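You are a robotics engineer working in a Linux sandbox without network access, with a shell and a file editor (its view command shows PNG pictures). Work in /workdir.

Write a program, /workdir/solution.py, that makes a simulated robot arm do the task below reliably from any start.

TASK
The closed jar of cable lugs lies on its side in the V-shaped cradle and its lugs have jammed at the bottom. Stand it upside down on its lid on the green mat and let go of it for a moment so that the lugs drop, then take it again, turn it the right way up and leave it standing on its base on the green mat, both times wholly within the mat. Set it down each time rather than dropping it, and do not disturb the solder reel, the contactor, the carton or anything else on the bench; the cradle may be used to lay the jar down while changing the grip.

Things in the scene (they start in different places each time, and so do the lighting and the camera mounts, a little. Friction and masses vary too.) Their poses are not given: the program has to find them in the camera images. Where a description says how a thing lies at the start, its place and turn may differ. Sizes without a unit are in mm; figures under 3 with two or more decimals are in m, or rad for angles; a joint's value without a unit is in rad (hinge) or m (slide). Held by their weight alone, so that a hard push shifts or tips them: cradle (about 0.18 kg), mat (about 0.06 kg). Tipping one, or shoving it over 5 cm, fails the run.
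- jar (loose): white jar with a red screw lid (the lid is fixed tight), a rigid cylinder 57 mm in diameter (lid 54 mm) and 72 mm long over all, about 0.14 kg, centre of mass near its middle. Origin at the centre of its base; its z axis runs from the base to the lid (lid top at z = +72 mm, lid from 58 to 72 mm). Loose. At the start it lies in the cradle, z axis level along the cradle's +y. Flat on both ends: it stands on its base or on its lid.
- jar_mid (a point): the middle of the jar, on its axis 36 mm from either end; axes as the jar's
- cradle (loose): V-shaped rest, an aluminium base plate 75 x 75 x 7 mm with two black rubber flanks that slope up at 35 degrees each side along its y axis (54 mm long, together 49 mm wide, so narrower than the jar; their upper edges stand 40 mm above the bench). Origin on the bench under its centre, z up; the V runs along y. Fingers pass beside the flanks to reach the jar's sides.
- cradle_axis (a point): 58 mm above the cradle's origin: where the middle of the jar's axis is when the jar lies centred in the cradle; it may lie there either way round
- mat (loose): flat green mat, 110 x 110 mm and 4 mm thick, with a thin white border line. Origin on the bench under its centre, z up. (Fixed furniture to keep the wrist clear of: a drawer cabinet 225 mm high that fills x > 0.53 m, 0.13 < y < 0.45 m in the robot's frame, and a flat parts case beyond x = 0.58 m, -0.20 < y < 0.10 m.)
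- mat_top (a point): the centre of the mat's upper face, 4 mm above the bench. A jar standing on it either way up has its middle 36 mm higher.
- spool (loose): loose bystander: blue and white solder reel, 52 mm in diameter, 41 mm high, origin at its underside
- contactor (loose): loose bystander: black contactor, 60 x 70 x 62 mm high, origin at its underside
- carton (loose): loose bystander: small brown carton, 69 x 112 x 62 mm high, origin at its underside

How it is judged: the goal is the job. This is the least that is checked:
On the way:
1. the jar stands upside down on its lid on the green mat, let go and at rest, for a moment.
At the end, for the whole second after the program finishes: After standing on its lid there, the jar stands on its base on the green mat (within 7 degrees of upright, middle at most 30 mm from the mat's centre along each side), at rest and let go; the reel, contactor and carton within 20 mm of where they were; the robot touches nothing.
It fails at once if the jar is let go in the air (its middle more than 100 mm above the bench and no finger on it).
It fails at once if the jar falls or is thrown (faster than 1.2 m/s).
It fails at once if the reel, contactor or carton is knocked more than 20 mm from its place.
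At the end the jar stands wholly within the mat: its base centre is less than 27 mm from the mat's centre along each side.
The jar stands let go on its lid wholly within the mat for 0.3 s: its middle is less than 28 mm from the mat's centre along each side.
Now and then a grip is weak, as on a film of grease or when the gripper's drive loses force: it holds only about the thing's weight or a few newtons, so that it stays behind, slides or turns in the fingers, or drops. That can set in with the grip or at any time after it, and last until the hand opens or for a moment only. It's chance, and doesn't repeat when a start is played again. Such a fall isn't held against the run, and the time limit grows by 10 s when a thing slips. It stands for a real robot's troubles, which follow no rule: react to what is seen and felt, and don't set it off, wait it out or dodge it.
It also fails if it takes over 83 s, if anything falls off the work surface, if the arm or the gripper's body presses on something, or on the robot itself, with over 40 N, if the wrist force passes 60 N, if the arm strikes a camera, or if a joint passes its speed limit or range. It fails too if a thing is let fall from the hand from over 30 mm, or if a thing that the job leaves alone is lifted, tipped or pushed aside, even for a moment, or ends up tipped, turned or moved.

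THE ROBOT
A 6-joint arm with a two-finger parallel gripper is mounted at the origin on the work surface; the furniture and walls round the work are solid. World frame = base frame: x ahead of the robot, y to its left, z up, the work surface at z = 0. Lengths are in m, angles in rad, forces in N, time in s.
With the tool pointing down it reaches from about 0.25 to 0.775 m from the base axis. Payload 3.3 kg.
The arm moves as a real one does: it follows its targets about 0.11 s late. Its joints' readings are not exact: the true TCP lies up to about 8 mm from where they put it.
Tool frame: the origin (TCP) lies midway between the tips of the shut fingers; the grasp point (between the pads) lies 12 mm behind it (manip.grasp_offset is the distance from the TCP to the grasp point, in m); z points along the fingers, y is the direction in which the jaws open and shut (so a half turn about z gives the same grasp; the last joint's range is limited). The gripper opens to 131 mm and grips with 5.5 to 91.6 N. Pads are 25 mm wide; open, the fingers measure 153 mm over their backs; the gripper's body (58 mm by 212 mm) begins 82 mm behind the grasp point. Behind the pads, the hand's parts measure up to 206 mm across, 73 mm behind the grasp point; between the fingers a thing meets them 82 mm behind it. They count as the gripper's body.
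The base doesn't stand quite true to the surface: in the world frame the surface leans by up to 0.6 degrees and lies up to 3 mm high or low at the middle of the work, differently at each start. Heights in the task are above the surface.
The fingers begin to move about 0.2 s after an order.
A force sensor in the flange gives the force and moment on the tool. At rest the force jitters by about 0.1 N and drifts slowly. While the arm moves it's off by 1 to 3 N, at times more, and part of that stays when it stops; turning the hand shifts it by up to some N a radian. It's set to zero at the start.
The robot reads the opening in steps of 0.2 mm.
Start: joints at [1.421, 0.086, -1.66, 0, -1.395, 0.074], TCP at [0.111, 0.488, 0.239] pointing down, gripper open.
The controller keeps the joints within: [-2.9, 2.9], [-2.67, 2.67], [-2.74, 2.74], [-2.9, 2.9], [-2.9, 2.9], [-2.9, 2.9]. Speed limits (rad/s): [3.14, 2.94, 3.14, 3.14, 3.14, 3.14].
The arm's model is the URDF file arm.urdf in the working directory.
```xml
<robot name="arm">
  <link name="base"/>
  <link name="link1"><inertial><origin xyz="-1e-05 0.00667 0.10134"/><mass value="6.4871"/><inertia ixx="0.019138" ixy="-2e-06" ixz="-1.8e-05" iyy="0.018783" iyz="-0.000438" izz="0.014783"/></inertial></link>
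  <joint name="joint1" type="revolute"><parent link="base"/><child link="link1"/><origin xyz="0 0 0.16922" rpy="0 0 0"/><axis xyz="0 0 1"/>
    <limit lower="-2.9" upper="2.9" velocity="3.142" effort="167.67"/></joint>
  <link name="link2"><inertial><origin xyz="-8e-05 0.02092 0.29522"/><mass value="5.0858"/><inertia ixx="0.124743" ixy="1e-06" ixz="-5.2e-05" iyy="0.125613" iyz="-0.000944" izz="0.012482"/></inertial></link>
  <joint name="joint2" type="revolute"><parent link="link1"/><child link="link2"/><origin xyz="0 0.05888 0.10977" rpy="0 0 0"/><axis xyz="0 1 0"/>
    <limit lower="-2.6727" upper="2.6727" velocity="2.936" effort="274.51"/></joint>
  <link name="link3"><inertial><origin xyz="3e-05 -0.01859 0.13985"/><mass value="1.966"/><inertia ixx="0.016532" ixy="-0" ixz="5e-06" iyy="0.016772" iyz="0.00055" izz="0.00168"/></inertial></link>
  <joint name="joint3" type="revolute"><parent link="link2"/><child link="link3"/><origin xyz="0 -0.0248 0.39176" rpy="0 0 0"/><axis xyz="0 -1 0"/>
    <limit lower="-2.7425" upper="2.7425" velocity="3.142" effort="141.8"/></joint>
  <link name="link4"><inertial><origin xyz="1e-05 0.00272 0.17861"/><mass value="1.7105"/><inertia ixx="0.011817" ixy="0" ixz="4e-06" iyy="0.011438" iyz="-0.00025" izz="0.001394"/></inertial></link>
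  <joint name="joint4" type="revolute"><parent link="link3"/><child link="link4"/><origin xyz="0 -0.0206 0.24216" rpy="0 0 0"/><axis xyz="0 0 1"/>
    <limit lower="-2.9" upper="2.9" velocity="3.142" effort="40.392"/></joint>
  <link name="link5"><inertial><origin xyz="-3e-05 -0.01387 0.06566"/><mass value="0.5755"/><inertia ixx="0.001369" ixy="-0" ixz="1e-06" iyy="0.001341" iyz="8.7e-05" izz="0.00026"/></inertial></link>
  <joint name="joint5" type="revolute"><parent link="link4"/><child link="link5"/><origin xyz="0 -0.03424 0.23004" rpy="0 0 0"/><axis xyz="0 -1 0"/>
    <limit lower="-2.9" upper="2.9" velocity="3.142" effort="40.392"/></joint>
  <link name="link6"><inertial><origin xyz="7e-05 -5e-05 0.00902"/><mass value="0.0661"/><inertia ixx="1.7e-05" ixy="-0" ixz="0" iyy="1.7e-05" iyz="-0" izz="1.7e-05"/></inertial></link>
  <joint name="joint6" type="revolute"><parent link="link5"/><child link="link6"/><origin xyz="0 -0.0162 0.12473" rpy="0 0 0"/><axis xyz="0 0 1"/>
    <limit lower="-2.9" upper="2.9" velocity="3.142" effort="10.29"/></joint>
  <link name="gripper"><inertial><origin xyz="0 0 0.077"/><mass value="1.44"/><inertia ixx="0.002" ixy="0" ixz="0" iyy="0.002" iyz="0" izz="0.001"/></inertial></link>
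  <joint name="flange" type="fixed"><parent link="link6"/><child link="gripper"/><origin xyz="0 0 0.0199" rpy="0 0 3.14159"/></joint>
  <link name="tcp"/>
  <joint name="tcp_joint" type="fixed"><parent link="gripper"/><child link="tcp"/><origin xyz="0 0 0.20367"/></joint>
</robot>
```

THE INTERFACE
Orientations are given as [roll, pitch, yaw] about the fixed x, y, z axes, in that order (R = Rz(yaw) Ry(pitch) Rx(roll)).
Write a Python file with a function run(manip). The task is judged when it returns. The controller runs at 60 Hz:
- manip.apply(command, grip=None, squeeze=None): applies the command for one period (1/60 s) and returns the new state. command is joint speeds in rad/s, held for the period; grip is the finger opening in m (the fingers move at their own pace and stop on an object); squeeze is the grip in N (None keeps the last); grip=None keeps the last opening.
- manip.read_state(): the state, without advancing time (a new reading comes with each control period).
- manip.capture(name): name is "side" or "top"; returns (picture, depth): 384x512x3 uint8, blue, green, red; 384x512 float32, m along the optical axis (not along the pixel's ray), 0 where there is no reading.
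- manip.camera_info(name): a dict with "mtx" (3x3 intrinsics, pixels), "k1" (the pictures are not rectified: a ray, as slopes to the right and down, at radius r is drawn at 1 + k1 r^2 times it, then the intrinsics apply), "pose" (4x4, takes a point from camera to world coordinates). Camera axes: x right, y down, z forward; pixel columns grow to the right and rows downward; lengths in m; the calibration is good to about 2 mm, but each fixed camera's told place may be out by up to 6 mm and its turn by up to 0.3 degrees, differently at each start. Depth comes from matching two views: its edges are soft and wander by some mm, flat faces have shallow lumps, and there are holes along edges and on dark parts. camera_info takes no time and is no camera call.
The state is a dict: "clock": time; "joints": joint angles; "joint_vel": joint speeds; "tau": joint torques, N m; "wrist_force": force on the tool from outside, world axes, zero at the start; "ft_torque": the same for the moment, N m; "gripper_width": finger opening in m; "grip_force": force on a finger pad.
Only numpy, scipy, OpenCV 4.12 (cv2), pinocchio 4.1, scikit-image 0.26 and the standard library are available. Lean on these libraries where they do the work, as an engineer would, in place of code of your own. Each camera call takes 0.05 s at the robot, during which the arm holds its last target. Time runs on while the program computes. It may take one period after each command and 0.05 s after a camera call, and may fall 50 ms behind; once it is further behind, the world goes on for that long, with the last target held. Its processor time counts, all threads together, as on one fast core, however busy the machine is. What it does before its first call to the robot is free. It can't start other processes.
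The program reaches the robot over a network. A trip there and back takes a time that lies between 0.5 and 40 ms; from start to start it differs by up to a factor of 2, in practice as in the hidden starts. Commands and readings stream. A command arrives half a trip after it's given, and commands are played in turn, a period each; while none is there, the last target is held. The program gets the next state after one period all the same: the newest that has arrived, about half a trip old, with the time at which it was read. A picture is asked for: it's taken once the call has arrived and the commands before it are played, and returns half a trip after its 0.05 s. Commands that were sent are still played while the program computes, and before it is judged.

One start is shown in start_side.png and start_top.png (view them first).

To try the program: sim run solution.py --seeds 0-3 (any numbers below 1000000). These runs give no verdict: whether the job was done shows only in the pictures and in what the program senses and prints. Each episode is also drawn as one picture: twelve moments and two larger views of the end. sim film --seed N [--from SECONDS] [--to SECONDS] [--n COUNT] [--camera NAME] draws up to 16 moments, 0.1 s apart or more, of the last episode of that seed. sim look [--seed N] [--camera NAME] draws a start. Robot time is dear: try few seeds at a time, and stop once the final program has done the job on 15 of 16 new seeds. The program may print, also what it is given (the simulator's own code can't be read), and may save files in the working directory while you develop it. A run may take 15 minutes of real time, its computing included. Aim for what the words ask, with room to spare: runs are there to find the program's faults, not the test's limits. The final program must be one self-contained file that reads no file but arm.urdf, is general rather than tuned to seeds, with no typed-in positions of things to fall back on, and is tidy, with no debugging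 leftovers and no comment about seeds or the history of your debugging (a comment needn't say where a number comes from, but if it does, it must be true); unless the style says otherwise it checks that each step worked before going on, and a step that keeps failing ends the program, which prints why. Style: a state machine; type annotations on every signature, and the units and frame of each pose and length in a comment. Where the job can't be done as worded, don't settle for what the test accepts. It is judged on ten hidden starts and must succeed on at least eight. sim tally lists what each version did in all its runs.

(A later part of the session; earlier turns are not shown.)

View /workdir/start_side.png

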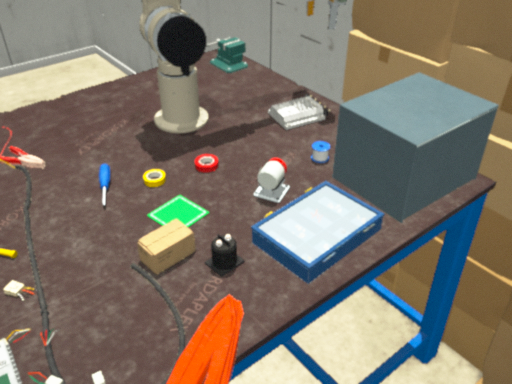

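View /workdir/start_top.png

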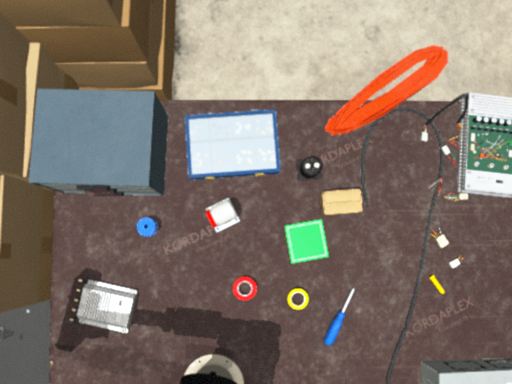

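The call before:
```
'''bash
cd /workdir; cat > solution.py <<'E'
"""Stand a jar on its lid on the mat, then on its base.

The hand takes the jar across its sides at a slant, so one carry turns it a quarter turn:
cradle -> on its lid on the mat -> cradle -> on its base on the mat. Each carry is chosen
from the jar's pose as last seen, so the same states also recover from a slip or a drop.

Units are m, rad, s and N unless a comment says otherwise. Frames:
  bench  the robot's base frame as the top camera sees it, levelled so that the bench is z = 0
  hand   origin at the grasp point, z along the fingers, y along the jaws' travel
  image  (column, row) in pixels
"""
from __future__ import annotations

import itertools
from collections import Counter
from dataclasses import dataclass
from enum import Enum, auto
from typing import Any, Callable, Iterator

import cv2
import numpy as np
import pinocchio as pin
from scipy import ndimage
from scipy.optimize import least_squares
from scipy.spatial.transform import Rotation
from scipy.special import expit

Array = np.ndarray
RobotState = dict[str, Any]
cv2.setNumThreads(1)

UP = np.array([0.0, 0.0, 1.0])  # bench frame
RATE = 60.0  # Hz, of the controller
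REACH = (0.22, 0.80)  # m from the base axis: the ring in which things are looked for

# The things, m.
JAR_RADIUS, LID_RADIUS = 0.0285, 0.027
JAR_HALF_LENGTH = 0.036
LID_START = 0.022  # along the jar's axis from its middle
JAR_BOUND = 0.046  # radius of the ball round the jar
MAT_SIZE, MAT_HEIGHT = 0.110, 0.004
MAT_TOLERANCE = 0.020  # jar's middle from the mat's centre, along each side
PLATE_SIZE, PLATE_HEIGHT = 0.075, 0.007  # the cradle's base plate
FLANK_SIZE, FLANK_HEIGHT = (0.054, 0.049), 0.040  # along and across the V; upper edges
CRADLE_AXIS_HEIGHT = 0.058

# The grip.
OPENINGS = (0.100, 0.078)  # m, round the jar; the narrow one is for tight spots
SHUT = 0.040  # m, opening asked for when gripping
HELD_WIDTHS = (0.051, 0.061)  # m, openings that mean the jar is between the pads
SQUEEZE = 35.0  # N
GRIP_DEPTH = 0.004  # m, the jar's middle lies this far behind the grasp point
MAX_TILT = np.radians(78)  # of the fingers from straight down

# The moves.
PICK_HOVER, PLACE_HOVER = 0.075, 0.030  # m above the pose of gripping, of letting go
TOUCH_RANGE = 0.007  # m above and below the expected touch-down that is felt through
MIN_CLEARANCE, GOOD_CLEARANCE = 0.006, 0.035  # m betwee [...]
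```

View /workdir/m.png

```text
  0.3 s  SURVEY: the mat is not to be seen
data/s00.pkl State.SURVEY
  0.3 s  SURVEY: the mat is not to be seen
data/s01.pkl State.SURVEY
data/s02.pkl 1.42s Jar(middle=array([0.499, 0.006, 0.057]), axis=array([-0.443,  0.896, -0.   ])) [ 0.46  -0.299] [array([ 0.005,  0.013, -0.002]), array([0.007, 0.008, 0.006])]
   NO PLAN Rest.ON_LID
  0.3 s  SURVEY: the mat is not to be seen
data/s03.pkl State.SURVEY
data/s04.pkl 1.18s Jar(middle=array([ 0.432, -0.049,  0.057]), axis=array([-0.267,  0.964, -0.   ])) [ 0.577 -0.314] [array([-0.011, -0.003,  0.   ]), array([-0.011,  0.006,  0.001])]
   NO PLAN Rest.ON_LID
  0.3 s  SURVEY: the mat is not to be seen
data/s05.pkl State.SURVEY
  0.3 s  SURVEY: the mat is not to be seen
data/s06.pkl State.SURVEY
  0.3 s  SURVEY: the mat is not to be seen
data/s07.pkl State.SURVEY
  0.3 s  SURVEY: the mat is not to be seen
data/s08.pkl State.SURVEY
  0.3 s  SURVEY: the mat is not to be seen
data/s09.pkl State.SURVEY
data/s10.pkl 1.71s Jar(middle=array([ 0.425, -0.172,  0.059]), axis=array([ 0.275,  0.961, -0.   ])) [ 0.443 -0.319] [array([-0.01 ,  0.011, -0.   ]), array([-0.004,  0.003,  0.002])]
   NO PLAN Rest.ON_LID
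data/s11.pkl 1.29s Jar(middle=array([ 0.422, -0.016,  0.057]), axis=array([ 0.152,  0.988, -0.   ])) [ 0.388 -0.331] [array([ 0.002, -0.006,  0.003]), array([-0.005,  0.001, -0.01 ])]
   NO PLAN Rest.ON_LID
  0.3 s  SURVEY: the mat is not to be seen
data/s12.pkl State.SURVEY
  0.3 s  SURVEY: the mat is not to be seen
data/s13.pkl State.SURVEY
data/s14.pkl 1.55s Jar(middle=array([ 0.582, -0.254,  0.056]), axis=array([-0.929,  0.37 , -0.   ])) [ 0.442 -0.031] [array([ 0.007, -0.006, -0.   ]), array([ 0.008,  0.005, -0.001])]
   NO PLAN Rest.ON_LID
data/s15.pkl 1.26s Jar(middle=array([0.464, 0.072, 0.057]), axis=array([-0.01,  1.  , -0.  ])) [ 0.505 -0.389] [array([-0.002,  0.013, -0.001]), array([0.004, 0.005, 0.009])]
   NO PLAN Rest.ON_LID
  0.3 s  SURVEY: the mat is not to be seen
data/s16.pkl State.SURVEY
data/s17.pkl 1.49s Jar(middle=array([0.458, 0.025, 0.056]), axis=array([-0.628,  0.779, -0.   ])) [ 0.379 -0.294] [array([0.001, 0.011, 0.002]), array([ 0.002,  0.011, -0.003])]
   NO PLAN Rest.ON_LID
  0.3 s  SURVEY: the mat is not to be seen
data/s18.pkl State.SURVEY
data/s19.pkl 1.40s Jar(middle=array([ 0.495, -0.285,  0.059]), axis=array([ 0.175,  0.985, -0.   ])) [ 0.51  -0.021] [array([0.01 , 0.01 , 0.003]), array([ 0.012,  0.011, -0.   ])]
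   NO PLAN Rest.ON_LID
```

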